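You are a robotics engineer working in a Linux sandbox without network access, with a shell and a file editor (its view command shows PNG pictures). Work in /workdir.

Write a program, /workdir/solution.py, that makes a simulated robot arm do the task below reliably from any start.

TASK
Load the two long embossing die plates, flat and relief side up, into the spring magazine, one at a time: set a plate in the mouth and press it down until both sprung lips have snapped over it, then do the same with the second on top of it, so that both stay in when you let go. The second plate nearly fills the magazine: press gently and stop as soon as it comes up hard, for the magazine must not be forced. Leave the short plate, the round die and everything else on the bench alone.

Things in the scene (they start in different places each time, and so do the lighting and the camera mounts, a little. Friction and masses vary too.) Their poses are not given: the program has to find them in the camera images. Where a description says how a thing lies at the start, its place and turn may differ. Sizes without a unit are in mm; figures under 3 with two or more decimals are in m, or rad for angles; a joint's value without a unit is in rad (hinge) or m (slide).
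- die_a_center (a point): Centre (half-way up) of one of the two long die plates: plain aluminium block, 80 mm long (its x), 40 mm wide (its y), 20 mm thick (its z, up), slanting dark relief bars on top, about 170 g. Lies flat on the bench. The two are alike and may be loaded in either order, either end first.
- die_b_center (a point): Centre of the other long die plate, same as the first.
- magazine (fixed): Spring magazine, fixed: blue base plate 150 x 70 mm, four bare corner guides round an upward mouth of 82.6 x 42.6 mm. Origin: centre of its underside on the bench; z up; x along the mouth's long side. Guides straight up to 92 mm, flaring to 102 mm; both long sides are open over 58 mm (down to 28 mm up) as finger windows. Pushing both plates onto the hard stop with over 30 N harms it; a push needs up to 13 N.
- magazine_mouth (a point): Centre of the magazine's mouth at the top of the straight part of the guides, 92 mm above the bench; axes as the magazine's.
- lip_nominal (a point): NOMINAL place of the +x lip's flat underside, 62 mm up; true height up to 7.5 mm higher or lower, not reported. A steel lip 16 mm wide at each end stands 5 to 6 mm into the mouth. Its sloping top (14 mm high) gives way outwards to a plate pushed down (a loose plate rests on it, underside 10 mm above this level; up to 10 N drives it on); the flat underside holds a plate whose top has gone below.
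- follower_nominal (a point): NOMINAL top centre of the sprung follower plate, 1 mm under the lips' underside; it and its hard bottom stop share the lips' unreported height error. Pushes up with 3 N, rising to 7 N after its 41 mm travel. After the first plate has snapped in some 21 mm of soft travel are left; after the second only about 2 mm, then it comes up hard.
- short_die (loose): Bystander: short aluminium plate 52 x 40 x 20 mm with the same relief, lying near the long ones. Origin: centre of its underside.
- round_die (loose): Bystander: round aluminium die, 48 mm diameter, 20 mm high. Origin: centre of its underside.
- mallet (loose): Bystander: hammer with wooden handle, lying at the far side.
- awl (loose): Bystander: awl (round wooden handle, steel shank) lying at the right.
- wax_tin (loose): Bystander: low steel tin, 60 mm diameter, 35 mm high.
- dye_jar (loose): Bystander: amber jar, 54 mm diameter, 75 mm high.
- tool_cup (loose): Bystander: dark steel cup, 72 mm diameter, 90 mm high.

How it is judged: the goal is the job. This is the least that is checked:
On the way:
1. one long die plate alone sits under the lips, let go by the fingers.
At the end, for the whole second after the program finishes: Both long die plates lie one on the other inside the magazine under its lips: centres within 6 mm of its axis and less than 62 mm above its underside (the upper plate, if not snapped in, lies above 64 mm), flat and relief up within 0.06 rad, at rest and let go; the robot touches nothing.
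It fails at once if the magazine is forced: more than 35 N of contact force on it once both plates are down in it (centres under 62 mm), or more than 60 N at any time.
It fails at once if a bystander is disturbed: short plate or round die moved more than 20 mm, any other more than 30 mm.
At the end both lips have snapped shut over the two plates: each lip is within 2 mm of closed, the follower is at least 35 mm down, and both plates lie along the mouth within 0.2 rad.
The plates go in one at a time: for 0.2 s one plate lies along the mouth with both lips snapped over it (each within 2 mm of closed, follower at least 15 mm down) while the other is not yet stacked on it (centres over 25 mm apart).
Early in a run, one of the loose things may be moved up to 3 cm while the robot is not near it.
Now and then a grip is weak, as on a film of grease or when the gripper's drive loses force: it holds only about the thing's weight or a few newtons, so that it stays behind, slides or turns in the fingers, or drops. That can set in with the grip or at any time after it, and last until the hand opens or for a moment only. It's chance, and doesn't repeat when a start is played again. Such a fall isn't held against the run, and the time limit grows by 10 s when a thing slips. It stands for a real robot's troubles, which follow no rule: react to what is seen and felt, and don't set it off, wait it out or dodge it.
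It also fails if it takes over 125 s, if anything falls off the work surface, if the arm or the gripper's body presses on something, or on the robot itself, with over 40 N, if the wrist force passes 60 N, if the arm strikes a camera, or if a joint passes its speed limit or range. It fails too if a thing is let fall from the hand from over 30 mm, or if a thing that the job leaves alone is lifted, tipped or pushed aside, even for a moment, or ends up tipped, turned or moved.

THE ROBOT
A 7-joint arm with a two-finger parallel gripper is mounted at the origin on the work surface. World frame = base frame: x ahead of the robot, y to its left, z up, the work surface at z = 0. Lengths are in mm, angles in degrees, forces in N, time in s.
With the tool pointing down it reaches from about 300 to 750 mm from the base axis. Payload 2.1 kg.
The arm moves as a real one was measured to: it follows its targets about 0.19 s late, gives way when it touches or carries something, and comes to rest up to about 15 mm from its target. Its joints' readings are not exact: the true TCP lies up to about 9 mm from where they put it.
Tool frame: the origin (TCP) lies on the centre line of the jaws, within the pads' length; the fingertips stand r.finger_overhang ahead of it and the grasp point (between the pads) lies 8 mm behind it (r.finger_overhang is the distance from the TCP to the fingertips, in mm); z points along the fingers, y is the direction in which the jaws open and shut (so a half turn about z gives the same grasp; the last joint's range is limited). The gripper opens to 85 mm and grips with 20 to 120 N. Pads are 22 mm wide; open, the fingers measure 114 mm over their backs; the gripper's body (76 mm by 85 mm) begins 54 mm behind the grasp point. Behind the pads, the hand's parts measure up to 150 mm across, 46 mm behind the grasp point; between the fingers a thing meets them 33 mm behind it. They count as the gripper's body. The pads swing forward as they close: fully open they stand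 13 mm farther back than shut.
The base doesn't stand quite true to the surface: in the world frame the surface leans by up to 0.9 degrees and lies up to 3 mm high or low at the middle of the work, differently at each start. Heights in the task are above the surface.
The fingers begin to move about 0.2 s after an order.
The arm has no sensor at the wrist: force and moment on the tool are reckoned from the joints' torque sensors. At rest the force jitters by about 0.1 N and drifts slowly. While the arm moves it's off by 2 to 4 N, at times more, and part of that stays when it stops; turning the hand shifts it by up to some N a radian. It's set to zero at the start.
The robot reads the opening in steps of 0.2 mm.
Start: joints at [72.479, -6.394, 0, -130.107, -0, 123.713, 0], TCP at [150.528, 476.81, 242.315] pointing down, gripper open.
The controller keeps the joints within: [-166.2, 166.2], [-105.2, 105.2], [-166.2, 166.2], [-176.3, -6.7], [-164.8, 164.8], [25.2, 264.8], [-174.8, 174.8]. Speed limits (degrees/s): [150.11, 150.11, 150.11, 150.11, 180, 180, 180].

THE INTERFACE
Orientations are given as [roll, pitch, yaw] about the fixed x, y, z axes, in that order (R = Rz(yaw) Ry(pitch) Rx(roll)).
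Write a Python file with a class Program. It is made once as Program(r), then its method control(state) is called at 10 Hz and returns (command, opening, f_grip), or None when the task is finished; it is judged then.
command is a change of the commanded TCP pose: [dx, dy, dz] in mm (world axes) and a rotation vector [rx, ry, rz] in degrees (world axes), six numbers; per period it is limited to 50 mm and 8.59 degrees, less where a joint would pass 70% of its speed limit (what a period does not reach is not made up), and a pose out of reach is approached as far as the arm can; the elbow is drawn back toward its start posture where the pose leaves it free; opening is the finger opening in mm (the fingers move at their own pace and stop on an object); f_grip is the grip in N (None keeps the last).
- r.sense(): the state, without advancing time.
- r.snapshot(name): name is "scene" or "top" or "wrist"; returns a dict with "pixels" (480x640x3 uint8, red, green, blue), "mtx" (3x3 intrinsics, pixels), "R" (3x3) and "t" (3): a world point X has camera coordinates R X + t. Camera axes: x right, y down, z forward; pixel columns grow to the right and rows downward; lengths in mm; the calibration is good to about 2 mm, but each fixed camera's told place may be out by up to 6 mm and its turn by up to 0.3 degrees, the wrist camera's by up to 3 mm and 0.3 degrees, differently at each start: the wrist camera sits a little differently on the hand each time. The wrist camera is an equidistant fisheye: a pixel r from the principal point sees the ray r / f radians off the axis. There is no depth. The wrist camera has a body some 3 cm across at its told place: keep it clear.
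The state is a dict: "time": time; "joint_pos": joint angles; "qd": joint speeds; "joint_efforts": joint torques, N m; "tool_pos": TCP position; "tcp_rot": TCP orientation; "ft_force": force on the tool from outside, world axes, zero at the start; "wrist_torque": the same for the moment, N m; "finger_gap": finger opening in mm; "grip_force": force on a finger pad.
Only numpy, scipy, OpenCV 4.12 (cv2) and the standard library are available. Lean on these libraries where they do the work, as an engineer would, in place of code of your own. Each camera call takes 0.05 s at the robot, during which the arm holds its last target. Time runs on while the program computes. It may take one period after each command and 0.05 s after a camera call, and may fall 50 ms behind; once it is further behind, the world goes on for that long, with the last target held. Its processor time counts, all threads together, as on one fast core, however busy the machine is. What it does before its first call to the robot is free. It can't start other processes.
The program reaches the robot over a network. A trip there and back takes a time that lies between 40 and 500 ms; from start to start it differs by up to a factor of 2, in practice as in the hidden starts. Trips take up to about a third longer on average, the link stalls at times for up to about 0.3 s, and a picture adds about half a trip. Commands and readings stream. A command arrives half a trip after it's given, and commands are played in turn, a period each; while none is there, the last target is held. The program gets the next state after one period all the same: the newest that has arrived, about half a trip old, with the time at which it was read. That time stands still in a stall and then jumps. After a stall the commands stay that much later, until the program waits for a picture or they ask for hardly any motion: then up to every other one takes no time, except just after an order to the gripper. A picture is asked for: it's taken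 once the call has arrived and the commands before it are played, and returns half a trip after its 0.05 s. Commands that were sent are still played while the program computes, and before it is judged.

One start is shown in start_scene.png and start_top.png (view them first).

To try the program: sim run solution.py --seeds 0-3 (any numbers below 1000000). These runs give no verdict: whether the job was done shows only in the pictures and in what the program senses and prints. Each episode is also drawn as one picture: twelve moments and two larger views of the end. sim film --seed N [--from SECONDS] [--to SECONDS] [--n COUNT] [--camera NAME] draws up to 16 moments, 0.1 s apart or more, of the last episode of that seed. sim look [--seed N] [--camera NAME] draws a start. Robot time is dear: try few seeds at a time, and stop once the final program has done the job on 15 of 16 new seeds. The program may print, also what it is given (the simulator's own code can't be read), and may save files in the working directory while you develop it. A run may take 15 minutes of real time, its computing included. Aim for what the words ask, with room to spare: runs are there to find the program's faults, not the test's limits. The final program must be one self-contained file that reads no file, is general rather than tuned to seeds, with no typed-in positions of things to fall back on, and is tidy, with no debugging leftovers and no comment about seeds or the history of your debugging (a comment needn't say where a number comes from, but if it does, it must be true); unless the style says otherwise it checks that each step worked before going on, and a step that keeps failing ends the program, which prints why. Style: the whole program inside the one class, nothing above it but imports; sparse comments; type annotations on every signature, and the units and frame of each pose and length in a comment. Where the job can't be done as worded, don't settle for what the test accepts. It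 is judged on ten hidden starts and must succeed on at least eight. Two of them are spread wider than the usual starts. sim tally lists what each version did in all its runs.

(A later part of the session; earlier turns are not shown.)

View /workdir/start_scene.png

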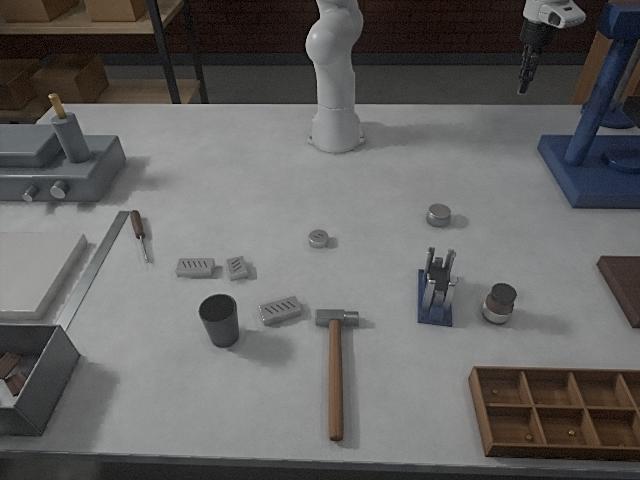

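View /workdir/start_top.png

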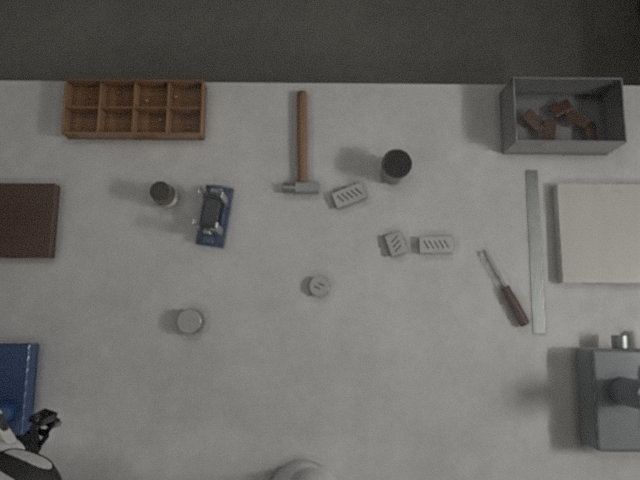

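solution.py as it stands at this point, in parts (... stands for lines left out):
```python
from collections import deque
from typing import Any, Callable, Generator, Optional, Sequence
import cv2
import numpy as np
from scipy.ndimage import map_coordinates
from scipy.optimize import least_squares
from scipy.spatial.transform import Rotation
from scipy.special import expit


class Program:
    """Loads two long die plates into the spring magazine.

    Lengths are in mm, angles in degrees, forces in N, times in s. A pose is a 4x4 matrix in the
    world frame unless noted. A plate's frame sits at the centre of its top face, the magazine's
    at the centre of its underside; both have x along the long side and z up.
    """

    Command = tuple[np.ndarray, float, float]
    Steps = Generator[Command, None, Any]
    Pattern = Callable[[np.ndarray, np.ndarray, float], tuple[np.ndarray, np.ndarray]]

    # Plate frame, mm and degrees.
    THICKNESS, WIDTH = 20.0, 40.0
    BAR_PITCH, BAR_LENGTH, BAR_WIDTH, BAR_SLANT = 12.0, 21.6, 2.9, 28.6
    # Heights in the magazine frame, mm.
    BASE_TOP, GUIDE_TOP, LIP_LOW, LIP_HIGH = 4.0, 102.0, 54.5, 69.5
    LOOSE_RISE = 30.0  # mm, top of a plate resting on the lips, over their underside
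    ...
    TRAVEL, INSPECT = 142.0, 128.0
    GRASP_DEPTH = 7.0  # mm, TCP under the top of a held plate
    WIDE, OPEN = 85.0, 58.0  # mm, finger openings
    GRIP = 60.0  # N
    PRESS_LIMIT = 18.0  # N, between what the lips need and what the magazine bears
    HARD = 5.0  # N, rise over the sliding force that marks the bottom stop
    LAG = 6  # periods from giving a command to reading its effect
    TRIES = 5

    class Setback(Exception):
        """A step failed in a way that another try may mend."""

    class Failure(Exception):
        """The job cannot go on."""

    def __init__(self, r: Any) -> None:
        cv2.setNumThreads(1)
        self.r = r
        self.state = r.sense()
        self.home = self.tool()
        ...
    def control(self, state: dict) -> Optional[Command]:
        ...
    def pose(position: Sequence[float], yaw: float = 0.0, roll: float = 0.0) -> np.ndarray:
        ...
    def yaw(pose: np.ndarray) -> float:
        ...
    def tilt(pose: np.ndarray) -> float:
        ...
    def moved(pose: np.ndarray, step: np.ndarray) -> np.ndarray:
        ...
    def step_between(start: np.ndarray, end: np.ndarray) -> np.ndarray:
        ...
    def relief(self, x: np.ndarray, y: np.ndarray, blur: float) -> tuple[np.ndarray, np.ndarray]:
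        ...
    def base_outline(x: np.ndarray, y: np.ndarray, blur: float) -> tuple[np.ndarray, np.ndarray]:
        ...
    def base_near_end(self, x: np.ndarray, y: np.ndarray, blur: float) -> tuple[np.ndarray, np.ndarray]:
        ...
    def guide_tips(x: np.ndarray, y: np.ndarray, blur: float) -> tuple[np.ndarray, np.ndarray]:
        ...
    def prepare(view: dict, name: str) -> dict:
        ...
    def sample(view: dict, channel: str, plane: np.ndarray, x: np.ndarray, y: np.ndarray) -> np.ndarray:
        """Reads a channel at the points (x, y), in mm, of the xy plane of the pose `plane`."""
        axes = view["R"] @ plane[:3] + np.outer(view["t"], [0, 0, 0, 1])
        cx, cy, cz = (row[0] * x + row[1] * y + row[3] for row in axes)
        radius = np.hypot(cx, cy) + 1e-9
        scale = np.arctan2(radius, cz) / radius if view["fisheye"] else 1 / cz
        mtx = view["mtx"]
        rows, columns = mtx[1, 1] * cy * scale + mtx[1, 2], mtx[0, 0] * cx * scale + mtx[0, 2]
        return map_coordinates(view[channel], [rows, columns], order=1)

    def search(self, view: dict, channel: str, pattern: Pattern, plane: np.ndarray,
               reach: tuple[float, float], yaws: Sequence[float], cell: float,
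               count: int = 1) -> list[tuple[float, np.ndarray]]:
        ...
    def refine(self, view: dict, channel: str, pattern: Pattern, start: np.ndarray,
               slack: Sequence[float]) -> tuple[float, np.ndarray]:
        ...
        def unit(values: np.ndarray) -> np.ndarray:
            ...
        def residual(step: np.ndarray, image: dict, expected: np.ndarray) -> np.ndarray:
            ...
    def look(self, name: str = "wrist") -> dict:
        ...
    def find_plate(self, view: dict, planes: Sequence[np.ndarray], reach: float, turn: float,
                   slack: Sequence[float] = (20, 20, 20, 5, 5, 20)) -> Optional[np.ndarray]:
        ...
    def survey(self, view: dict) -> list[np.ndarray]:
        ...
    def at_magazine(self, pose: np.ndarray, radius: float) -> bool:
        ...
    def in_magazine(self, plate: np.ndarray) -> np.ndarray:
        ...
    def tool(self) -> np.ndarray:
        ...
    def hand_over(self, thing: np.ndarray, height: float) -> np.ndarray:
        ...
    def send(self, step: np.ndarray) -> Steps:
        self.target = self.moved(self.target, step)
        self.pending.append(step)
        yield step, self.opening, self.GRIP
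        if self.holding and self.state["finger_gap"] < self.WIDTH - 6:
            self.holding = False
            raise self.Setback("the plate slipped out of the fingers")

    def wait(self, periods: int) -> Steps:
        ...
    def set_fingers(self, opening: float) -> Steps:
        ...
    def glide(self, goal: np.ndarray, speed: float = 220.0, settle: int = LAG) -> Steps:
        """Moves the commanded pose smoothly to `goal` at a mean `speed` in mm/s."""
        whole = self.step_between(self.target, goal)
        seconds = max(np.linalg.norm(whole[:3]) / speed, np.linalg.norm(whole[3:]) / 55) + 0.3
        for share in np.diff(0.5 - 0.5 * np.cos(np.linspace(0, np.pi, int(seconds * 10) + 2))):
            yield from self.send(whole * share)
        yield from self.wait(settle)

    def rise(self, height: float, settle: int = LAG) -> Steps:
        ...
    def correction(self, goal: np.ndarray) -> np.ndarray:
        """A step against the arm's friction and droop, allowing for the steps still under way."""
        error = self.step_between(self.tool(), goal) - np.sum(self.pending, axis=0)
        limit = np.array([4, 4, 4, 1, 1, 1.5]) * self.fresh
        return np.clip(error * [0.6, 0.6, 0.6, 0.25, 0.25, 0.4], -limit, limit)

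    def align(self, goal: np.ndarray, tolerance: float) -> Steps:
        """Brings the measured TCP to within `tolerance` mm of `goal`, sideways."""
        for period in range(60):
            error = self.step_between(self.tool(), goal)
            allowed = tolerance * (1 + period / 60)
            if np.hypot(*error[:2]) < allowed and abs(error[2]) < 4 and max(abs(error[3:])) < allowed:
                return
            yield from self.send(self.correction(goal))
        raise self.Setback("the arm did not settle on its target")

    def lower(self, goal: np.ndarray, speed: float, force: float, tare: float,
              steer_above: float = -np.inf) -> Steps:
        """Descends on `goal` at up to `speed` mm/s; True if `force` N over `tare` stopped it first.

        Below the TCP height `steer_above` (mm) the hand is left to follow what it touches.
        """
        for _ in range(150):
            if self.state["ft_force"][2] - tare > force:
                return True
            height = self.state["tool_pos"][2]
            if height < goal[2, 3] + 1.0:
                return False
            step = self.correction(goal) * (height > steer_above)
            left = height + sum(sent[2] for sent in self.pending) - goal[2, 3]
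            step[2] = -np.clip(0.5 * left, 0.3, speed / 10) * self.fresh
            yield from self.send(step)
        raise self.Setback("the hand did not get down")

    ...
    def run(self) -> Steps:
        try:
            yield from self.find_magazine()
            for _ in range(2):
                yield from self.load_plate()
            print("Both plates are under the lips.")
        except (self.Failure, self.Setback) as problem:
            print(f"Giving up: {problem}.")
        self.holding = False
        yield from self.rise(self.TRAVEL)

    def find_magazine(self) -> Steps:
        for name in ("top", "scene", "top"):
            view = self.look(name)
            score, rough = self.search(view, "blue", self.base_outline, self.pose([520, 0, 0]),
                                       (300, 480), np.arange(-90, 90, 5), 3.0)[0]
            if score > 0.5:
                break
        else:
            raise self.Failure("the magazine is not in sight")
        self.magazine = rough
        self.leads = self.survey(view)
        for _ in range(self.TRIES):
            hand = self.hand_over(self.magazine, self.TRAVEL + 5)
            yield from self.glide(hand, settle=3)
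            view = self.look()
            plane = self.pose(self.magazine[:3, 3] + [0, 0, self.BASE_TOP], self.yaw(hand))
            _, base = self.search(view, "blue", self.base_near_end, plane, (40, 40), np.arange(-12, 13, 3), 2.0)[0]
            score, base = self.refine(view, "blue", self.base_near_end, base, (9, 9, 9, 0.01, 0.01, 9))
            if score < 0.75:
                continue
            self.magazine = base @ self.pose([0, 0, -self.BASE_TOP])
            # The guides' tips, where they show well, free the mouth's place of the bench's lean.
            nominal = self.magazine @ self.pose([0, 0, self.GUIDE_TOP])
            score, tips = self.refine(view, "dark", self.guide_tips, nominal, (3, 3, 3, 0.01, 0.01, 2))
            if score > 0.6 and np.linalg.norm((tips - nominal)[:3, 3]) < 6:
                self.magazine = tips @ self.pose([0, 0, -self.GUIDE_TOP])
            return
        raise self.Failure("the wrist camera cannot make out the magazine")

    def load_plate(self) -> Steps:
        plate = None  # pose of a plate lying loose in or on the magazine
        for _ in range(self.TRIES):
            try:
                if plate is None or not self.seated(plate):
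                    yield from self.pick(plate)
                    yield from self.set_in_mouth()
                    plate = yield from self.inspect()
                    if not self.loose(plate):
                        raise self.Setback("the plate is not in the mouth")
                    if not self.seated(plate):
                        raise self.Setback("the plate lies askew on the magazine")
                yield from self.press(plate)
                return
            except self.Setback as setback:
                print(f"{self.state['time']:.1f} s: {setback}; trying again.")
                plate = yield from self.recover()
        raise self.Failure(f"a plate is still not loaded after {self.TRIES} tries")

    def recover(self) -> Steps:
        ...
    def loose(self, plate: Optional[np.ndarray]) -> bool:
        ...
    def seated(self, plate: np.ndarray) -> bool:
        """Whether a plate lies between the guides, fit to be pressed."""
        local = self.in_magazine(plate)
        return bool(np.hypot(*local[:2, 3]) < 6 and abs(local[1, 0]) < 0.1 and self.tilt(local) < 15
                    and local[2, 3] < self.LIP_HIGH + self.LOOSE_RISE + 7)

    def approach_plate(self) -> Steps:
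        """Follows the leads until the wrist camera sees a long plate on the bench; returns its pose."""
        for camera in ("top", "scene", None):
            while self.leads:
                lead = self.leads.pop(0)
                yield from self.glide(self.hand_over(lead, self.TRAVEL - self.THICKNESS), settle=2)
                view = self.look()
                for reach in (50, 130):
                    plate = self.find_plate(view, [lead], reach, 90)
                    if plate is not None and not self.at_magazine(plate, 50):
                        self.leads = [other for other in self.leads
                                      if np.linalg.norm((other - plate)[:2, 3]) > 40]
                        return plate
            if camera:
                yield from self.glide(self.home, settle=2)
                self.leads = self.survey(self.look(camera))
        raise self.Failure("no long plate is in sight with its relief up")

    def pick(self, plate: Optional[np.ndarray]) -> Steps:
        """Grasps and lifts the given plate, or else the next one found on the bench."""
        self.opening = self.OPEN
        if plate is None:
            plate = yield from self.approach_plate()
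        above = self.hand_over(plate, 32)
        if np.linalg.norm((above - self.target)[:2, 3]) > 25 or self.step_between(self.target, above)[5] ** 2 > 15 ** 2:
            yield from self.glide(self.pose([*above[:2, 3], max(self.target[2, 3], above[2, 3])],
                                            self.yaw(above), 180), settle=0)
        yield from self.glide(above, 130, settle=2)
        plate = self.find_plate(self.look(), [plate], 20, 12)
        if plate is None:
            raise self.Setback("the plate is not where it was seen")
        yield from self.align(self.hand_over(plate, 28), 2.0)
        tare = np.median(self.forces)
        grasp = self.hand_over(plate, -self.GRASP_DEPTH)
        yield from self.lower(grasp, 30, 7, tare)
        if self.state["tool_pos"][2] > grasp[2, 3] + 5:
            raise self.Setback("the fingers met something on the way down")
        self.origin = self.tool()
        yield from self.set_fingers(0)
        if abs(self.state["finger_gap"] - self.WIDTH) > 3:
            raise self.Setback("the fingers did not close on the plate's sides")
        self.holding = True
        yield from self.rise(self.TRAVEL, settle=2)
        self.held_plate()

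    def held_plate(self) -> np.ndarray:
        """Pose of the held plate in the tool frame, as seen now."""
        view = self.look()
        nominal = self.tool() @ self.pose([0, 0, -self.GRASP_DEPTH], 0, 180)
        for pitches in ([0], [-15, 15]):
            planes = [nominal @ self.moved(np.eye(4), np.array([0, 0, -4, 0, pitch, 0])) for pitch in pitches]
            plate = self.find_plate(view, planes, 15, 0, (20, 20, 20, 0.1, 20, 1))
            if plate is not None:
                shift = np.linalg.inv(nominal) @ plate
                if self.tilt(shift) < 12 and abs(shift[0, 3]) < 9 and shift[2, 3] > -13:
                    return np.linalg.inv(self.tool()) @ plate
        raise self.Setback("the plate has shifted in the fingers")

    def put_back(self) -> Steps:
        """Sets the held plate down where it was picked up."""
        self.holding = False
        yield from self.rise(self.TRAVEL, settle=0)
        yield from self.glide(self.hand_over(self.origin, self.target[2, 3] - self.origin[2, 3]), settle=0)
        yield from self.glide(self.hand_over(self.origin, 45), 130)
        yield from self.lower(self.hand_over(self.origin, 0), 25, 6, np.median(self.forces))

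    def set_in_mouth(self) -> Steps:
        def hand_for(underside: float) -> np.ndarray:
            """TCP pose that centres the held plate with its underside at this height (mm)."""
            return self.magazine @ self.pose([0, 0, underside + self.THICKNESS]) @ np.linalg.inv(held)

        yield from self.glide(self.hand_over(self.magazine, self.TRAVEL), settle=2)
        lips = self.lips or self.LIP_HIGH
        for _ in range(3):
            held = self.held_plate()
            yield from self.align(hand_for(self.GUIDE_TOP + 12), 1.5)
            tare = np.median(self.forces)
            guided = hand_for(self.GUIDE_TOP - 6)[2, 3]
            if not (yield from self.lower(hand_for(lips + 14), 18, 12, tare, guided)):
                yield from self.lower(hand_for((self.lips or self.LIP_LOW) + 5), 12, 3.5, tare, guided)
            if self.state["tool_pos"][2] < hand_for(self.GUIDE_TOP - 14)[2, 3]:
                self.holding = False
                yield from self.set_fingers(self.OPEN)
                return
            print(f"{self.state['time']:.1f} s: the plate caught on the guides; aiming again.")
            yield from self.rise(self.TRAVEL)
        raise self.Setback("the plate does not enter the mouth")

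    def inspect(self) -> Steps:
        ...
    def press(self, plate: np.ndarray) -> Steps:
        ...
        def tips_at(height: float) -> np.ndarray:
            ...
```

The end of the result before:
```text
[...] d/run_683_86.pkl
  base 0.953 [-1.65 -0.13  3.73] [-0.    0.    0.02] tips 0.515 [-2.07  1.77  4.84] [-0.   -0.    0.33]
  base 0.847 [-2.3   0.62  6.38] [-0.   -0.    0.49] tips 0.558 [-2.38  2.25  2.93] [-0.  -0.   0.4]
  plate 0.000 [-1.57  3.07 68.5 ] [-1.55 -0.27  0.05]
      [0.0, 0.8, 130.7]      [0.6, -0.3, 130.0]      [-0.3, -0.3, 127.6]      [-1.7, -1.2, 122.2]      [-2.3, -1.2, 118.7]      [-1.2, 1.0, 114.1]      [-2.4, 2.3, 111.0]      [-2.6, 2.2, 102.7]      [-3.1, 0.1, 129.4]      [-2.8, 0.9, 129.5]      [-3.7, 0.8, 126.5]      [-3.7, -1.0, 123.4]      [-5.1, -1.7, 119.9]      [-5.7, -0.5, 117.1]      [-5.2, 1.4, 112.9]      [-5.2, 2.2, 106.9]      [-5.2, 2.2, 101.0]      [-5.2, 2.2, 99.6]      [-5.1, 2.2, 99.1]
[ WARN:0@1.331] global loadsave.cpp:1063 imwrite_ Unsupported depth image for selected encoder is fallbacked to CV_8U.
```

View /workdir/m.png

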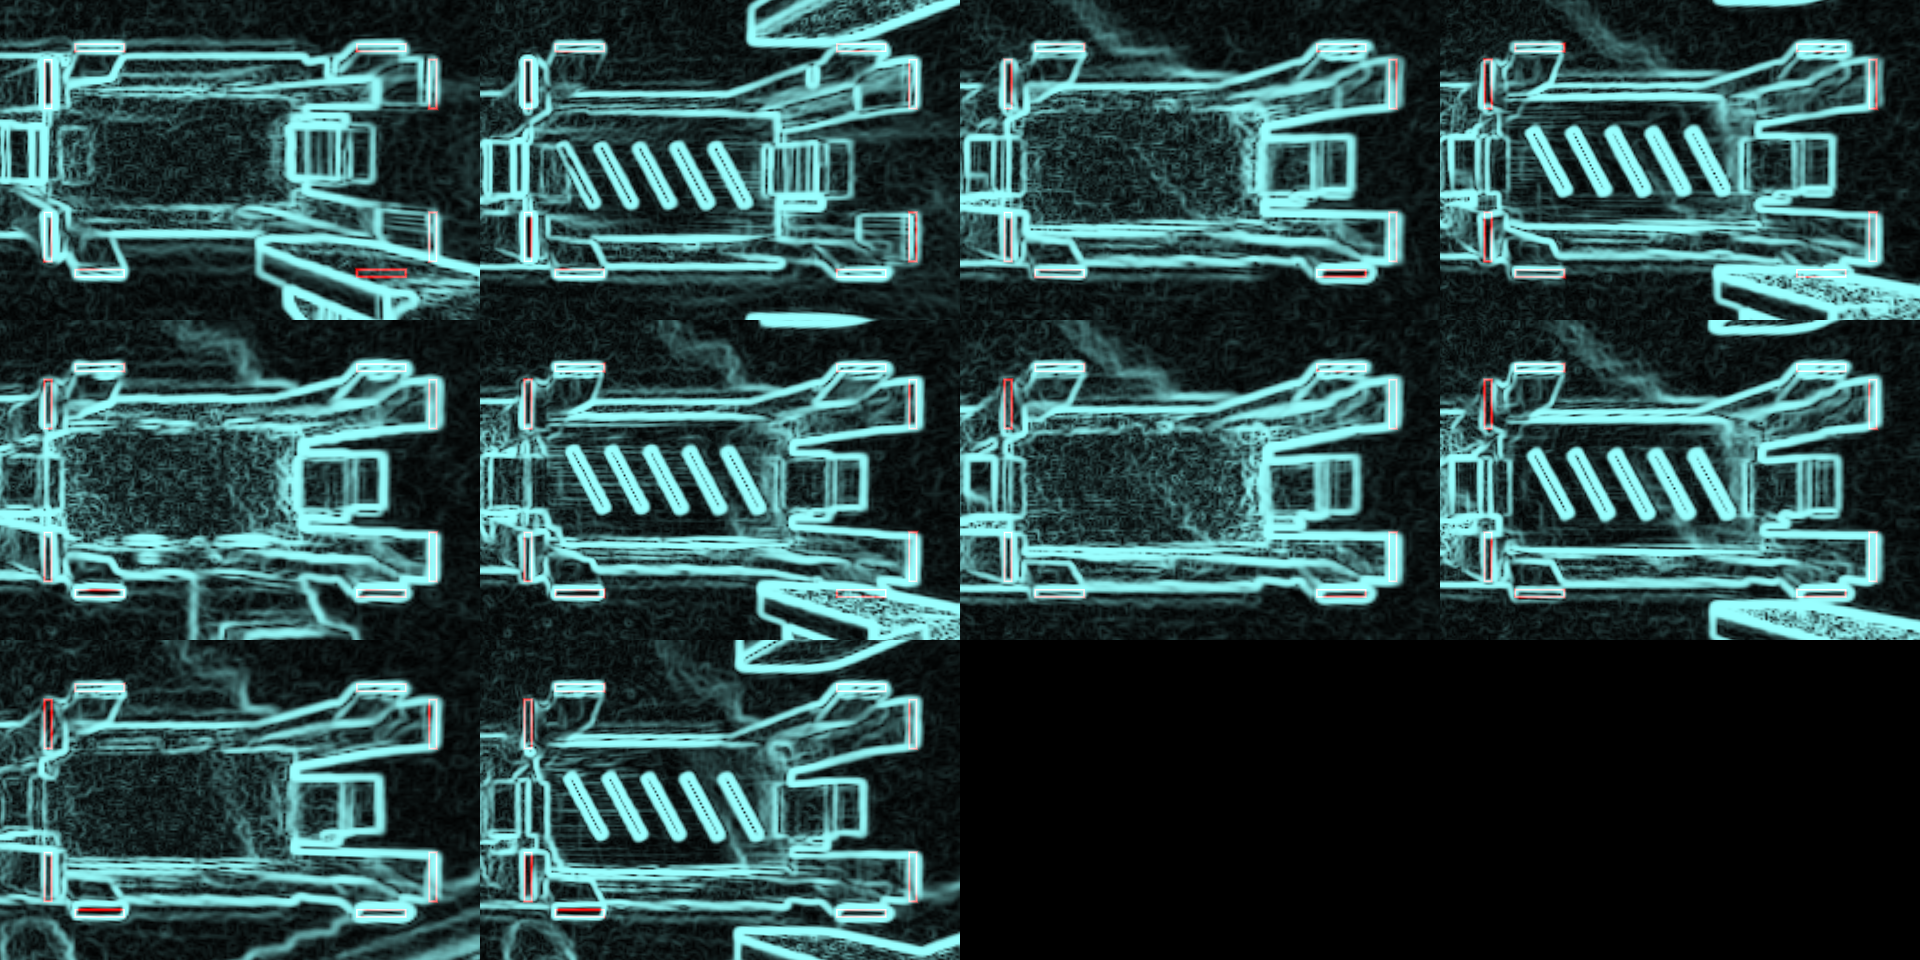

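```bash
cd /workdir; cat > solution.py <<'E'
from collections import deque
from operator import itemgetter
from typing import Any, Callable, Generator, Optional, Sequence

import cv2
import numpy as np
from scipy.ndimage import map_coordinates
from scipy.optimize import least_squares
from scipy.spatial.transform import Rotation
from scipy.special import expit


class Program:
    """Loads two long die plates into the spring magazine.

    Each plate is set in the mouth, let go, and pressed under the lips with the shut fingertips.

    Lengths are in mm, angles in degrees, forces in N. A pose is a 4x4 matrix in the world frame
    unless noted; a step is a shift and a rotation vector in world axes. A plate's frame sits at
    the centre of its top face, the magazine's at the centre of its underside; both have x along
    the long side and z up.
    """

    Command = tuple[np.ndarray, float, float]
    Steps = Generator[Command, None, Any]
    Template = tuple[np.ndarray, np.ndarray]
    Pattern = Callable[[np.ndarray, np.ndarray, float], Template]
    Match = tuple[float, np.ndarray]

    # Plate frame, mm; the slant in degrees.
    THICKNESS, WIDTH = 20.0, 40.0
    BAR_PITCH, BAR_LENGTH, BAR_WIDTH, BAR_SLANT = 12.0, 21.6, 2.9, 28.6
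    # Heights in the magazine frame, mm.
    BASE_TOP, GUIDE_TOP, LIP_LOW, LIP_HIGH = 8.0, 102.0, 54.5, 69.5
    LOOSE_RISE = 30.0  # mm, top of a plate resting on the lips, over their underside
    TRAVEL, INSPECT = 142.0, 134.0  # mm, TCP over the bench
    GRASP_DEPTH = 7.0  # mm, TCP under the top of a held plate
    SEARCH_CENTRE, SEARCH_REACH = (520.0, 0.0), (300.0, 480.0)  # mm, world x and y of the arm's reach
    WIDE, OPEN = 85.0, 56.0  # mm, finger openings
    GRIP = 60.0  # N
    PRESS_LIMIT = 18.0  # N, between what the lips need and what the magazine bears
    HARD = 5.0  # N, rise over the sliding force that marks the bottom stop
    LAG = 6  # periods from giving a command to reading its effect
    TRIES = 5

    class Setback(Exception):
        """A step failed in a way that another try may mend."""

    class Failure(Exception):
        """The job cannot go on."""

    def __init__(self, r: Any) -> None:
        cv2.setNumThreads(1)
        self.r = r
        self.state = r.sense()
        self.fresh = True
        self.forces = deque([0.0], maxlen=5)  # N, latest upward forces on the tool
        self.pending = deque([np.zeros(6)] * self.LAG, maxlen=self.LAG)  # steps not yet felt
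        self.home = self.tool()
        self.target = self.tool()  # commanded TCP pose
        self.origin = self.tool()  # TCP pose at the last grasp
        self.opening = self.WIDE
        self.holding = False
        self.magazine = np.eye(4)
        self.leads: list[np.ndarray] = []  # rough poses of plates still to be loaded
        self.lips: Optional[float] = None  # mm, magazine frame; known once a plate is under them
        self.met_stop = False
        self.steps = self.run()

    def control(self, state: dict) -> Optional[Command]:
        self.fresh = state["time"] > self.state["time"]
        self.state = state
        self.forces.append(state["ft_force"][2])
        return next(self.steps, None)

    # ---- geometry

    @staticmethod
    def pose(position: Sequence[float], yaw: float = 0.0, pitch: float = 0.0,
             roll: float = 0.0) -> np.ndarray:
        pose = np.eye(4)
        pose[:3, :3] = Rotation.from_euler("xyz", [roll, pitch, yaw], degrees=True).as_matrix()
        pose[:3, 3] = position
        return pose

    @staticmethod
    def yaw(pose: np.ndarray) -> float:
        return float(np.degrees(np.arctan2(pose[1, 0], pose[0, 0])))

    @staticmethod
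    def tilt(pose: np.ndarray) -> float:
        return float(np.degrees(np.arccos(min(abs(pose[2, 2]), 1.0))))

    @staticmethod
    def apart(first: np.ndarray, second: np.ndarray) -> float:
        """Distance of two poses in the world's xy plane, mm."""
        return float(np.linalg.norm((first - second)[:2, 3]))

    @staticmethod
    def moved(pose: np.ndarray, step: Sequence[float]) -> np.ndarray:
        out = pose.copy()
        out[:3, 3] += step[:3]
        out[:3, :3] = Rotation.from_rotvec(step[3:], degrees=True).as_matrix() @ pose[:3, :3]
        return out

    @staticmethod
    def step_between(start: np.ndarray, end: np.ndarray) -> np.ndarray:
        turn = Rotation.from_matrix(end[:3, :3] @ start[:3, :3].T).as_rotvec(degrees=True)
        return np.r_[end[:3, 3] - start[:3, 3], turn]

    def outward(self, thing: np.ndarray, within: float = 90.0) -> np.ndarray:
        """The pose, or its half turn, whose x axis is `within` degrees of pointing off the base."""
        bearing = np.degrees(np.arctan2(thing[1, 3], thing[0, 3]))
        turned_back = abs((self.yaw(thing) - bearing + 180) % 360 - 180) > within
        return thing @ self.pose([0, 0, 0], 180) if turned_back else thing

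    def hand_over(self, thing: np.ndarray, height: float, pitch: float = 0.0) -> np.ndarray:
        """TCP pose pointing down, `height` mm over a thing, with the jaws across it."""
        return self.pose(thing[:3, 3] + [0, 0, height], self.yaw(thing), pitch, 180)

    def in_magazine(self, plate: np.ndarray) -> np.ndarray:
        """The plate's pose in the magazine frame."""
        return np.linalg.inv(self.magazine) @ plate

    def tool(self) -> np.ndarray:
        return self.pose(self.state["tool_pos"], *self.state["tcp_rot"][::-1])

    # ---- vision; a pattern maps x, y (mm, the thing's own frame) to expected values and a mask

    def relief(self, x: np.ndarray, y: np.ndarray, blur: float) -> Template:
        sin, cos = np.sin(np.radians(self.BAR_SLANT)), np.cos(np.radians(self.BAR_SLANT))
        across = x + y * sin / cos
        dx = x - np.clip(np.round(across / self.BAR_PITCH), -2, 2) * self.BAR_PITCH
        value = (expit((self.BAR_WIDTH / 2 - abs(dx * cos + y * sin)) / blur)
                 * expit((self.BAR_LENGTH / 2 - abs(dx * sin - y * cos)) / blur))
        return value, (abs(x) < 34) & (abs(y) < 14) & (abs(across) < 30)

    @staticmethod
    def base_outline(x: np.ndarray, y: np.ndarray, blur: float) -> Template:
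        inside = np.minimum(74 - abs(x), 34 - abs(y))
        return expit(inside / blur), abs(inside) < 7

    def base_near_end(self, x: np.ndarray, y: np.ndarray, blur: float) -> Template:
        value, mask = self.base_outline(x, y, blur)
        return value, mask & ((x < -35) | (abs(x - 35) < 15))

    @staticmethod
    def guide_tips(x: np.ndarray, y: np.ndarray, blur: float) -> Template:
        side = np.maximum(abs(abs(x) - 35.2) - 6.1, abs(abs(y) - 28.2) - 0.9)
        end = np.maximum(abs(abs(x) - 48.1) - 0.9, abs(abs(y) - 19.1) - 6.1)
        outside = np.minimum(side, end)
        return np.exp(-(outside / blur) ** 2 / 8), outside < 3.5

    @staticmethod
    def prepare(view: dict, name: str) -> dict:
        """Adds the channels "dark" (thin dark lines), "blue" and "edge", all relative to brightness."""
        fisheye = name == "wrist"
        rgb = view["pixels"].astype(np.float32)
        grey = cv2.GaussianBlur(rgb.mean(axis=2), (0, 0), 0.8 if fisheye else 0.5) + 10
        kernel = cv2.getStructuringElement(cv2.MORPH_ELLIPSE, (13, 13) if fisheye else (5, 5))
        dark = 1 - grey / cv2.morphologyEx(grey, cv2.MORPH_CLOSE, kernel)
        edge = np.hypot(cv2.Sobel(grey, -1, 1, 0), cv2.Sobel(grey, -1, 0, 1)) / grey
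        red, _, blue = cv2.split(cv2.GaussianBlur(rgb, (0, 0), 0.8))
        blue = (blue - red) / (blue + red + 10)
        return {**view, "fisheye": fisheye, "dark": dark, "edge": np.tanh(edge / 0.6),
                "blue": np.clip(blue - np.median(blue), 0, 0.3)}

    def look(self, name: str = "wrist") -> dict:
        view = self.r.snapshot(name)
        self.state = self.r.sense()
        self.pending.extend([np.zeros(6)] * 4)
        return self.prepare(view, name)

    @staticmethod
    def sample(view: dict, channel: str, plane: np.ndarray, x: np.ndarray, y: np.ndarray) -> np.ndarray:
        """Reads a channel at the points (x, y), in mm, of the xy plane of the pose `plane`."""
        to_camera = view["R"] @ plane[:3] + np.outer(view["t"], [0, 0, 0, 1])
        cx, cy, cz = (row[0] * x + row[1] * y + row[3] for row in to_camera)
        radius = np.hypot(cx, cy) + 1e-9
        scale = np.arctan2(radius, cz) / radius if view["fisheye"] else 1 / cz
        mtx = view["mtx"]
        rows, columns = mtx[1, 1] * cy * scale + mtx[1, 2], mtx[0, 0] * cx * scale + mtx[0, 2]
        return map_coordinates(view[channel], [rows, columns], order=1)

    def search(self, view: dict, channel: str, pattern: Pattern, plane: np.ndarray,
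               reach: Sequence[float], yaws: Sequence[float], cell: float, count: int = 1) -> list[Match]:
        """Best (correlation, pose) matches in `plane`, within `reach` mm of its origin, by `cell` mm."""
        def grid(half_x: int, half_y: int) -> Sequence[np.ndarray]:
            return np.meshgrid(np.arange(-half_x, half_x + 1) * cell, np.arange(-half_y, half_y + 1) * cell)

        x, y = grid(int(90 / cell), int(90 / cell))
        half = int(np.hypot(x, y)[pattern(x, y, cell)[1]].max() / cell) + 1
        nx, ny = int(reach[0] / cell), int(reach[1] / cell)
        image = self.sample(view, channel, plane, *grid(nx + half, ny + half))
        x, y = grid(half, half)
        scores = []
        for angle in np.radians(yaws):
            sin, cos = np.sin(angle), np.cos(angle)
            value, mask = pattern(x * cos + y * sin, y * cos - x * sin, cell / 2)
            value = (value - value[mask].mean()) / value[mask].std()
            weight = mask / mask.sum()
            mean, square, product = (cv2.matchTemplate(a, b.astype(np.float32), cv2.TM_CCORR) for a, b in
                                     ((image, weight), (image ** 2, weight), (image, weight * value)))
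            # The floor under the spread keeps the bare bench's noise from matching.
            scores.append(product / np.sqrt(np.maximum(square - mean ** 2, 0) + 0.02 ** 2))
        best, turn = np.max(scores, axis=0), np.argmax(scores, axis=0)
        found = []
        for _ in range(count):
            _, score, _, (column, row) = cv2.minMaxLoc(best)
            place = [(column - nx) * cell, (row - ny) * cell, 0]
            found.append((score, plane @ self.pose(place, yaws[turn[row, column]])))
            cv2.circle(best, (column, row), int(38 / cell), -1, -1)
        return found

    def refine(self, view: dict, channel: str, pattern: Pattern, start: np.ndarray,
               slack: Sequence[float]) -> Match:
        """Fits a pose to the picture; `slack` is its likely error (mm, degrees; its own axes)."""
        x, y = np.meshgrid(np.arange(-84, 84.1, 0.7), np.arange(-45.5, 45.6, 0.7))
        mask = pattern(x, y, 1.0)[1]
        x, y = x[mask], y[mask]

        def unit(values: np.ndarray) -> np.ndarray:
            values = values - values.mean()
            return values / (np.linalg.norm(values) + 1e-9)

        def residual(step: np.ndarray, image: dict, expected: np.ndarray) -> np.ndarray:
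            seen = self.sample(image, channel, start @ self.moved(np.eye(4), step), x, y)
            return np.r_[unit(seen) - expected, 0.02 * step / slack]

        step = np.zeros(6)
        for smoothing, blur in ((2.5, 0.8), (0.3, 0.35)):  # pixels, mm
            image = {**view, channel: cv2.GaussianBlur(view[channel].astype(float), (0, 0), smoothing)}
            fit = least_squares(residual, step, args=(image, unit(pattern(x, y, blur)[0])),
                                method="lm", ftol=1e-4, max_nfev=150)
            step = fit.x
        return float(1 - np.sum(fit.fun[:-6] ** 2) / 2), start @ self.moved(np.eye(4), step)

    def find_plate(self, view: dict, guesses: Sequence[np.ndarray], reach: float, turn: float,
                   slack: Sequence[float] = (20, 20, 20, 5, 5, 20)) -> Optional[np.ndarray]:
        """Pose of a long plate within `reach` mm and `turn` degrees of one of the guessed poses."""
        yaws = np.arange(-turn, turn + 1, 6)
        matches = [self.search(view, "dark", self.relief, guess, (reach, reach), yaws, 1.5)[0]
                   for guess in guesses]
        for _, rough in sorted(matches, key=itemgetter(0), reverse=True)[:2]:
            score, plate = self.refine(view, "dark", self.relief, rough, slack)
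            if score > 0.85:  # out of reach of the short plate's three bars
                return plate
        return None

    def survey(self, view: dict) -> list[np.ndarray]:
        """Rough poses of the plates on the bench, the most convincing first."""
        matches = self.search(view, "dark", self.relief, self.pose([*self.SEARCH_CENTRE, self.THICKNESS]),
                              self.SEARCH_REACH, np.arange(-90, 90, 6), 2.0, count=4)
        return [self.outward(plate) for score, plate in matches
                if score > 0.6 and self.apart(plate, self.magazine) > 50]

    def held_plate(self) -> np.ndarray:
        """Pose of the held plate in the tool frame, as seen now."""
        view = self.look()
        nominal = self.tool() @ self.pose([0, 0, -self.GRASP_DEPTH], roll=180)
        guesses = [nominal @ self.pose([0, 0, -sag], pitch=pitch) for sag in (0, 8) for pitch in (-9, 0, 9)]
        plate = self.find_plate(view, guesses, 15, 0, (20, 20, 20, 0.1, 20, 1))
        if plate is not None:
            shift = np.linalg.inv(nominal) @ plate
            if self.tilt(shift) < 12 and abs(shift[0, 3]) < 9 and shift[2, 3] > -11:
                return np.linalg.inv(self.tool()) @ plate
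        raise self.Setback("the plate has shifted in the fingers")

    def loose(self, plate: Optional[np.ndarray]) -> bool:
        """Whether a plate seen at the magazine lies higher than one already under the lips."""
        return plate is not None and (self.lips is None or self.in_magazine(plate)[2, 3] > self.lips + 1.5)

    def seated(self, plate: np.ndarray) -> bool:
        """Whether a plate lies between the guides, fit to be pressed."""
        local = self.in_magazine(plate)
        return bool(np.hypot(*local[:2, 3]) < 6 and abs(local[1, 0]) < 0.1 and self.tilt(local) < 15
                    and local[2, 3] < self.LIP_HIGH + self.LOOSE_RISE + 7)

    # ---- motion

    def send(self, step: np.ndarray) -> Steps:
        self.target = self.moved(self.target, step)
        self.pending.append(step)
        yield step, self.opening, self.GRIP
        if self.holding and self.state["finger_gap"] < self.WIDTH - 6:
            self.holding = False
            raise self.Setback("the plate slipped out of the fingers")

    def wait(self, periods: int) -> Steps:
        for _ in range(periods):
            yield from self.send(np.zeros(6))

    def set_fingers(self, opening: float) -> Steps:
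        """Orders an opening (mm) and waits until the fingers are there or have closed on something."""
        self.opening = opening
        first = gap = self.state["finger_gap"]
        for _ in range(20):
            if abs(gap - opening) < 2:
                return
            yield from self.wait(1)
            before, gap = gap, self.state["finger_gap"]
            if self.fresh and gap < first - 3 and abs(gap - before) < 0.3 and self.state["grip_force"] > 1:
                return

    def glide(self, goal: np.ndarray, speed: float = 220.0, settle: int = 2) -> Steps:
        """Moves the commanded pose smoothly to `goal` at a mean `speed` in mm/s."""
        start = self.target
        # The yaw is not wrapped: the short way round may pass the last joint's limit.
        turn = np.array([0, 0, 0, 0, 0, self.yaw(goal) - self.yaw(start)])
        rest = self.step_between(start, self.moved(goal, -turn))
        seconds = max(np.linalg.norm(rest[:3]) / speed, abs(turn[5]) / 55) + 0.3
        for share in 0.5 - 0.5 * np.cos(np.linspace(0, np.pi, int(seconds * 10) + 2)[1:]):
            waypoint = self.moved(self.moved(start, rest * share), turn * share)
            yield from self.send(self.step_between(self.target, waypoint))
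        yield from self.wait(settle)

    def rise(self, height: float, settle: int = 2) -> Steps:
        """Takes the strain off the arm and goes straight up to `height` mm over the bench."""
        lift = self.magazine[2, 3] + height - self.state["tool_pos"][2]
        if lift > 12:
            yield from self.send(np.clip(self.step_between(self.target, self.tool()),
                                         [-12, -12, -12, -3, -3, -3], [12, 12, 12, 3, 3, 3]))
            lift = self.magazine[2, 3] + height - self.target[2, 3]
            yield from self.glide(self.moved(self.target, [0, 0, lift, 0, 0, 0]), 100, settle)

    def correction(self, goal: np.ndarray) -> np.ndarray:
        """A step against the arm's friction and droop, allowing for the steps still under way."""
        error = self.step_between(self.tool(), goal) - np.sum(self.pending, axis=0)
        limit = np.array([4, 4, 4, 1, 1, 1.5]) * self.fresh
        return np.clip(error * [0.6, 0.6, 0.6, 0.25, 0.25, 0.4], -limit, limit)

    def align(self, goal: np.ndarray, tolerance: float) -> Steps:
        """Brings the measured TCP to within about `tolerance` (mm sideways, degrees) of `goal`."""
        for period in range(60):
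            error = self.step_between(self.tool(), goal)
            allowed = tolerance * (1 + period / 60)
            if np.hypot(*error[:2]) < allowed and abs(error[2]) < 4 and max(abs(error[3:])) < allowed:
                return
            yield from self.send(self.correction(goal))
        raise self.Setback("the arm did not settle on its target")

    def lower(self, goal: np.ndarray, speed: float, force: float, tare: float,
              steer_above: float = -np.inf) -> Steps:
        """Descends on `goal` at up to `speed` mm/s; True if `force` N over `tare` stopped it first.

        Below the TCP height `steer_above` (mm, world) the hand is left to follow what it touches.
        """
        for _ in range(150):
            if self.state["ft_force"][2] - tare > force:
                return True
            height = self.state["tool_pos"][2]
            if height < goal[2, 3] + 1.0:
                return False
            step = self.correction(goal) * (height > steer_above)
            left = height + sum(sent[2] for sent in self.pending) - goal[2, 3]
            step[2] = -np.clip(0.5 * left, 0.3, speed / 10) * self.fresh
            yield from self.send(step)
        raise self.Setback("the hand did not get down")

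    def poise(self, goal: np.ndarray, tolerance: float) -> Steps:
        """Comes down to `goal` and aligns there, so the joints' friction is already set for descent."""
        if (yield from self.lower(goal, 28, 9, np.median(self.forces))):
            raise self.Setback("the hand met something on the way down")
        yield from self.align(goal, tolerance)

    # ---- the job

    def run(self) -> Steps:
        try:
            yield from self.find_magazine()
            for _ in range(2):
                yield from self.load_plate()
            print("Both plates are under the lips.")
        except (self.Failure, self.Setback) as problem:
            print(f"Giving up: {problem}.")
            self.holding = False
            yield from self.rise(self.INSPECT)

    def find_magazine(self) -> Steps:
        bench = self.pose([*self.SEARCH_CENTRE, self.BASE_TOP])
        down_to_origin = self.pose([0, 0, -self.BASE_TOP])
        for camera in ("top", "scene", "top"):
            view = self.look(camera)
            score, base = self.search(view, "blue", self.base_outline, bench, self.SEARCH_REACH,
                                      np.arange(-90, 90, 5), 3.0)[0]
            if score > 0.5:
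                break
        else:
            raise self.Failure("the magazine is not in sight")
        self.magazine = self.outward(base) @ down_to_origin
        self.leads = self.survey(view)
        for height in (self.TRAVEL + 5, self.TRAVEL + 35, self.TRAVEL + 65):
            yield from self.glide(self.hand_over(self.magazine, height), settle=3)
            view = self.look()
            _, base = self.search(view, "blue", self.base_near_end, self.magazine @ self.pose([0, 0, self.BASE_TOP]),
                                  (40, 40), np.arange(-12, 13, 3), 2.0)[0]
            score, base = self.refine(view, "blue", self.base_near_end, base, (9, 9, 9, 0.01, 0.01, 9))
            if score > 0.75:
                break
        else:
            raise self.Failure("the wrist camera cannot make out the magazine")
        self.magazine = base @ down_to_origin
        # The guides' tips place the mouth whatever the bench's lean.
        nominal = self.magazine @ self.pose([0, 0, self.GUIDE_TOP])
        score, tips = self.refine(view, "edge", self.guide_tips, nominal, (3, 3, 3, 0.01, 0.01, 1))
        if score > 0.4 and np.linalg.norm((tips - nominal)[:3, 3]) < 6:
            self.magazine = tips @ self.pose([0, 0, -self.GUIDE_TOP])

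    def load_plate(self) -> Steps:
        plate = None  # pose of a plate lying loose in or on the magazine
        for tries_left in reversed(range(self.TRIES)):
            try:
                if plate is None or not self.seated(plate):
                    yield from self.pick(plate)
                    yield from self.set_in_mouth()
                    plate = yield from self.inspect()
                    if not (self.loose(plate) and self.seated(plate)):
                        raise self.Setback("the plate is not seated in the mouth")
                yield from self.press(plate)
                return
            except self.Setback as setback:
                print(f"{self.state['time']:.1f} s: {setback}.")
                if tries_left:
                    plate = yield from self.recover()
        raise self.Failure(f"a plate is still not loaded after {self.TRIES} tries")

    def recover(self) -> Steps:
        """Frees the hand; returns the pose of a plate lying loose at the magazine, if there is one."""
        if self.holding:
            yield from self.put_back()
        lost = self.tool()
        yield from self.set_fingers(self.OPEN)
        yield from self.rise(self.TRAVEL, settle=0)
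        if self.apart(lost, self.magazine) < 80:
            plate = yield from self.inspect()
            if self.loose(plate):
                return plate
        self.leads.insert(0, self.pose([*lost[:2, 3], self.THICKNESS], self.yaw(lost)))
        return None

    def put_back(self) -> Steps:
        """Sets the held plate down where it was picked up."""
        self.holding = False
        yield from self.rise(self.TRAVEL, settle=0)
        yield from self.glide(self.hand_over(self.origin, max(self.TRAVEL - self.origin[2, 3], 45)), settle=0)
        yield from self.glide(self.hand_over(self.origin, 45), 130, self.LAG)
        yield from self.lower(self.hand_over(self.origin, 0), 25, 6, np.median(self.forces))

    def approach_plate(self) -> Steps:
        """Follows the leads until the wrist camera sees a long plate on the bench; returns its pose."""
        for camera in ("top", "scene", None):
            while self.leads:
                lead = self.leads.pop(0)
                yield from self.glide(self.hand_over(lead, self.TRAVEL - self.THICKNESS))
                view = self.look()
                for reach in (50, 130):
                    plate = self.find_plate(view, [lead], reach, 90)
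                    if plate is not None and self.apart(plate, self.magazine) > 45:
                        self.leads = [other for other in self.leads if self.apart(other, plate) > 40]
                        return plate
            if camera:
                yield from self.glide(self.home)
                self.leads = self.survey(self.look(camera))
        raise self.Failure("no long plate is in sight with its relief up")

    def pick(self, plate: Optional[np.ndarray]) -> Steps:
        """Grasps and lifts the given plate, or else the next one found on the bench."""
        self.opening = self.OPEN
        if plate is None:
            plate = yield from self.approach_plate()
        plate = self.outward(plate, 115)
        above = self.hand_over(plate, 38)
        if self.apart(above, self.target) > 25 or abs(self.yaw(above) - self.yaw(self.target)) > 15:
            yield from self.glide(self.hand_over(plate, max(self.target[2, 3] - plate[2, 3], 38)), settle=0)
        yield from self.glide(above, 130)
        plate = self.find_plate(self.look(), [plate], 20, 12)
        if plate is None:
            raise self.Setback("the plate is not where it was seen")
        pitch = -np.degrees(np.arcsin(plate[2, 0]))
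        pitch = pitch if abs(pitch) > 6 else 0.0
        yield from self.poise(self.hand_over(plate, 24, pitch), 2.0)
        self.origin = self.hand_over(plate, -self.GRASP_DEPTH, pitch)
        yield from self.lower(self.origin, 30, 7, np.median(self.forces))
        if self.state["tool_pos"][2] > self.origin[2, 3] + 5:
            raise self.Setback("the fingers met something beside the plate")
        yield from self.set_fingers(0)
        if abs(self.state["finger_gap"] - self.WIDTH) > 3:
            raise self.Setback("the fingers did not close on the plate's sides")
        self.holding = True
        yield from self.rise(self.TRAVEL)
        self.held_plate()

    def set_in_mouth(self) -> Steps:
        """Lowers the held plate between the guides until it rests on the lips, and lets go."""
        def hand_for(underside: float) -> np.ndarray:
            """TCP pose that centres the plate with its underside at this height (mm, magazine frame)."""
            return self.magazine @ self.pose([0, 0, underside + self.THICKNESS]) @ np.linalg.inv(held)

        yield from self.glide(self.hand_over(self.magazine, self.TRAVEL))
        lowest, highest = (self.LIP_LOW, self.LIP_HIGH) if self.lips is None else (self.lips, self.lips)
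        for _ in range(3):
            held = self.held_plate()
            yield from self.poise(hand_for(self.GUIDE_TOP + 6), 1.5)
            tare = np.median(self.forces)
            guided = hand_for(self.GUIDE_TOP - 8)[2, 3]
            if not (yield from self.lower(hand_for(highest + 13), 18, 12, tare, guided)):
                yield from self.lower(hand_for(lowest + 5), 12, 3.5, tare, guided)
            if self.state["tool_pos"][2] < hand_for(self.GUIDE_TOP - 15)[2, 3]:
                self.holding = False
                yield from self.set_fingers(self.OPEN)
                return
            print(f"{self.state['time']:.1f} s: the plate caught on the guides.")
            yield from self.rise(self.TRAVEL)
        raise self.Setback("the plate does not enter the mouth")

    def inspect(self) -> Steps:
        """Draws back over the magazine; returns the pose of the uppermost plate there, or None."""
        yield from self.rise(self.INSPECT, settle=0)
        self.opening = self.OPEN
        yield from self.glide(self.hand_over(self.magazine, self.INSPECT), settle=0)
        yield from self.set_fingers(self.OPEN)
        view = self.look()
        guesses = [self.magazine @ self.pose([0, 0, height]) for height in range(56, 130, 12)]
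        plate = self.find_plate(view, guesses, 12, 0)
        return self.find_plate(view, guesses, 45, 90) if plate is None else plate

    def press(self, plate: np.ndarray) -> Steps:
        """Pushes a seated plate under the lips and checks that it stays there."""
        def tips_at(height: float) -> np.ndarray:
            """TCP pose with the fingertips on the magazine's axis at this height (mm, its frame)."""
            return self.hand_over(self.magazine, height + self.r.finger_overhang)

        start = self.in_magazine(plate)[2, 3]
        firm = self.met_stop
        yield from self.set_fingers(0)
        yield from self.poise(tips_at(start + 7), 2.5)
        tare = np.median(self.forces)
        if self.lips is None:
            depth = max(start - self.LOOSE_RISE, self.LIP_LOW) - 11
            yield from self.lower(tips_at(depth), 16, self.PRESS_LIMIT, tare)
        elif not (yield from self.lower(tips_at(self.lips + 5), 14, self.PRESS_LIMIT, tare)):
            sliding = max(np.median(self.forces) - tare, 3)
            limit = self.PRESS_LIMIT if firm else min(sliding + self.HARD, self.PRESS_LIMIT)
            self.met_stop = yield from self.lower(tips_at(self.lips - 12), 6, limit, tare, np.inf)
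        deepest = self.state["tool_pos"][2] - tips_at(0)[2, 3]
        plate = yield from self.inspect()
        if plate is not None and self.tilt(self.in_magazine(plate)) < 5:
            top = self.in_magazine(plate)[2, 3]
            # The first plate must have sprung back onto the lips; the second must lie as it did.
            if (deepest + 6 < top < self.LIP_HIGH + 7) if self.lips is None else not self.loose(plate):
                self.lips = top
                return
        raise (self.Failure if firm else self.Setback)("the plate is not seen to lie under both lips")
E
cat >> devtail.py <<'E'
E
cat solution.py devtail.py > dev.py; rm d/run*; sim run dev.py --seeds 3,5,7,8
```

```text
seed 3: stopped at 7.42 s: the program stopped with an error, or used up its computing time (7.42 s, 0.46 s of it while the program computed)
  peaks (forces smoothed over 0.04 s; joint_speed as a share of its limit): {'wrist_N': 0.59, 'joint_speed': 0.29}
  printed:
    Traceback (most recent call last):
      File "/workdir/dev.py", line 564, in control
        c=super().control(st)
      File "/workdir/dev.py", line 74, in control
        return next(self.steps, None)
      File "/workdir/dev.py", line 372, in run
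        yield from self.load_plate()
      File "/workdir/dev.py", line 414, in load_plate
        yield from self.pick(plate)
      File "/workdir/dev.py", line 470, in pick
        plate = yield from self.approach_plate()
                ^^^^^^^^^^^^^^^^^^^^^^^^^^^^^^^^
      File "/workdir/dev.py", line 457, in approach_plate
        plate = self.find_plate(view, [lead], reach, 90)
      File "/workdir/dev.py", line 245, in find_plate
        score, plate = self.refine(view, "dark", self.relief, rough, slack)
                       ~~~~~~~~~~~^^^^^^^^^^^^^^^^^^^^^^^^^^^^^^^^^^^^^^^^^
      File "/workdir/dev.py", line 576, in refine
        elif pat.__name__=='relief' and s.at_magazine(T,50): T=s.in_magazine(T);w='mag'
                                        ^^^^^^^^^^^^^
    AttributeError: 'Program' object has no attribute 'at_magazine'. Did you mean: 'in_magazine'?
    4.3 v1 base_near_end 0.96 world [559.6, 46.5, 8.1, -0.0, 0.0, 5.8]
    4.3 v1 guide_tips 0.56 world [559.2, 48.2, 100.7, -0.0, -0.0, 5.8]
seed 5: stopped at 7.71 s: the program stopped with an error, or used up its computing time (7.71 s, 0.46 s of it while the program computed)
  peaks (forces smoothed over 0.04 s; joint_speed as a share of its limit): {'wrist_N': 0.68, 'joint_speed': 0.33}
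  printed:
    Traceback (most recent call last):
      File "/workdir/dev.py", line 564, in control
        c=super().control(st)
      File "/workdir/dev.py", line 74, in control
        return next(self.steps, None)
      File "/workdir/dev.py", line 372, in run
        yield from self.load_plate()
      File "/workdir/dev.py", line 414, in load_plate
        yield from self.pick(plate)
      File "/workdir/dev.py", line 470, in pick
        plate = yield from self.approach_plate()
                ^^^^^^^^^^^^^^^^^^^^^^^^^^^^^^^^
      File "/workdir/dev.py", line 457, in approach_plate
        plate = self.find_plate(view, [lead], reach, 90)
      File "/workdir/dev.py", line 245, in find_plate
        score, plate = self.refine(view, "dark", self.relief, rough, slack)
                       ~~~~~~~~~~~^^^^^^^^^^^^^^^^^^^^^^^^^^^^^^^^^^^^^^^^^
      File "/workdir/dev.py", line 576, in refine
        elif pat.__name__=='relief' and s.at_magazine(T,50): T=s.in_magazine(T);w='mag'
                                        ^^^^^^^^^^^^^
    AttributeError: 'Program' object has no attribute 'at_magazine'. Did you mean: 'in_magazine'?
    4.2 v1 base_near_end 0.96 world [642.5, 202.1, 9.4, -0.0, 0.0, -14.7]
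    4.2 v1 guide_tips 0.57 world [642.7, 202.2, 103.3, -0.0, -0.0, -14.7]
seed 7: stopped at 7.29 s: the program stopped with an error, or used up its computing time (7.29 s, 0.46 s of it while the program computed)
  peaks (forces smoothed over 0.04 s; joint_speed as a share of its limit): {'wrist_N': 0.64, 'joint_speed': 0.17}
  printed:
    Traceback (most recent call last):
      File "/workdir/dev.py", line 564, in control
        c=super().control(st)
      File "/workdir/dev.py", line 74, in control
        return next(self.steps, None)
      File "/workdir/dev.py", line 372, in run
        yield from self.load_plate()
      File "/workdir/dev.py", line 414, in load_plate
        yield from self.pick(plate)
      File "/workdir/dev.py", line 470, in pick
        plate = yield from self.approach_plate()
                ^^^^^^^^^^^^^^^^^^^^^^^^^^^^^^^^
      File "/workdir/dev.py", line 457, in approach_plate
        plate = self.find_plate(view, [lead], reach, 90)
      File "/workdir/dev.py", line 245, in find_plate
        score, plate = self.refine(view, "dark", self.relief, rough, slack)
                       ~~~~~~~~~~~^^^^^^^^^^^^^^^^^^^^^^^^^^^^^^^^^^^^^^^^^
      File "/workdir/dev.py", line 576, in refine
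        elif pat.__name__=='relief' and s.at_magazine(T,50): T=s.in_magazine(T);w='mag'
                                        ^^^^^^^^^^^^^
    AttributeError: 'Program' object has no attribute 'at_magazine'. Did you mean: 'in_magazine'?
    4.1 v1 base_near_end 0.96 world [524.4, 85.8, 10.5, -0.0, 0.0, -18.5]
    4.1 v1 guide_tips 0.54 world [523.7, 85.8, 105.4, 0.0, -0.0, -18.6]
seed 8: stopped at 6.72 s: the program stopped with an error, or used up its computing time (6.72 s, 0.42 s of it while the program computed)
  peaks (forces smoothed over 0.04 s; joint_speed as a share of its limit): {'wrist_N': 2.08, 'joint_speed': 0.27}
  printed:
    Traceback (most recent call last):
      File "/workdir/dev.py", line 564, in control
        c=super().control(st)
      File "/workdir/dev.py", line 74, in control
        return next(self.steps, None)
      File "/workdir/dev.py", line 372, in run
        yield from self.load_plate()
      File "/workdir/dev.py", line 414, in load_plate
        yield from self.pick(plate)
      File "/workdir/dev.py", line 470, in pick
        plate = yield from self.approach_plate()
                ^^^^^^^^^^^^^^^^^^^^^^^^^^^^^^^^
      File "/workdir/dev.py", line 457, in approach_plate
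        plate = self.find_plate(view, [lead], reach, 90)
      File "/workdir/dev.py", line 245, in find_plate
        score, plate = self.refine(view, "dark", self.relief, rough, slack)
                       ~~~~~~~~~~~^^^^^^^^^^^^^^^^^^^^^^^^^^^^^^^^^^^^^^^^^
      File "/workdir/dev.py", line 576, in refine
        elif pat.__name__=='relief' and s.at_magazine(T,50): T=s.in_magazine(T);w='mag'
                                        ^^^^^^^^^^^^^
    AttributeError: 'Program' object has no attribute 'at_magazine'. Did you mean: 'in_magazine'?
    4.1 v1 base_near_end 0.96 world [598.1, 276.1, 6.8, -0.0, 0.0, 19.8]
    4.1 v1 guide_tips 0.48 world [598.9, 278.3, 100.3, -0.0, -0.0, 20.0]
seed 3 drawn, picture: /workdir/pics/film_10_3.png
seed 5 drawn, picture: /workdir/pics/film_10_5.png
seed 7 drawn, picture: /workdir/pics/film_10_7.png
seed 8 drawn, picture: /workdir/pics/film_10_8.png
4 run
```

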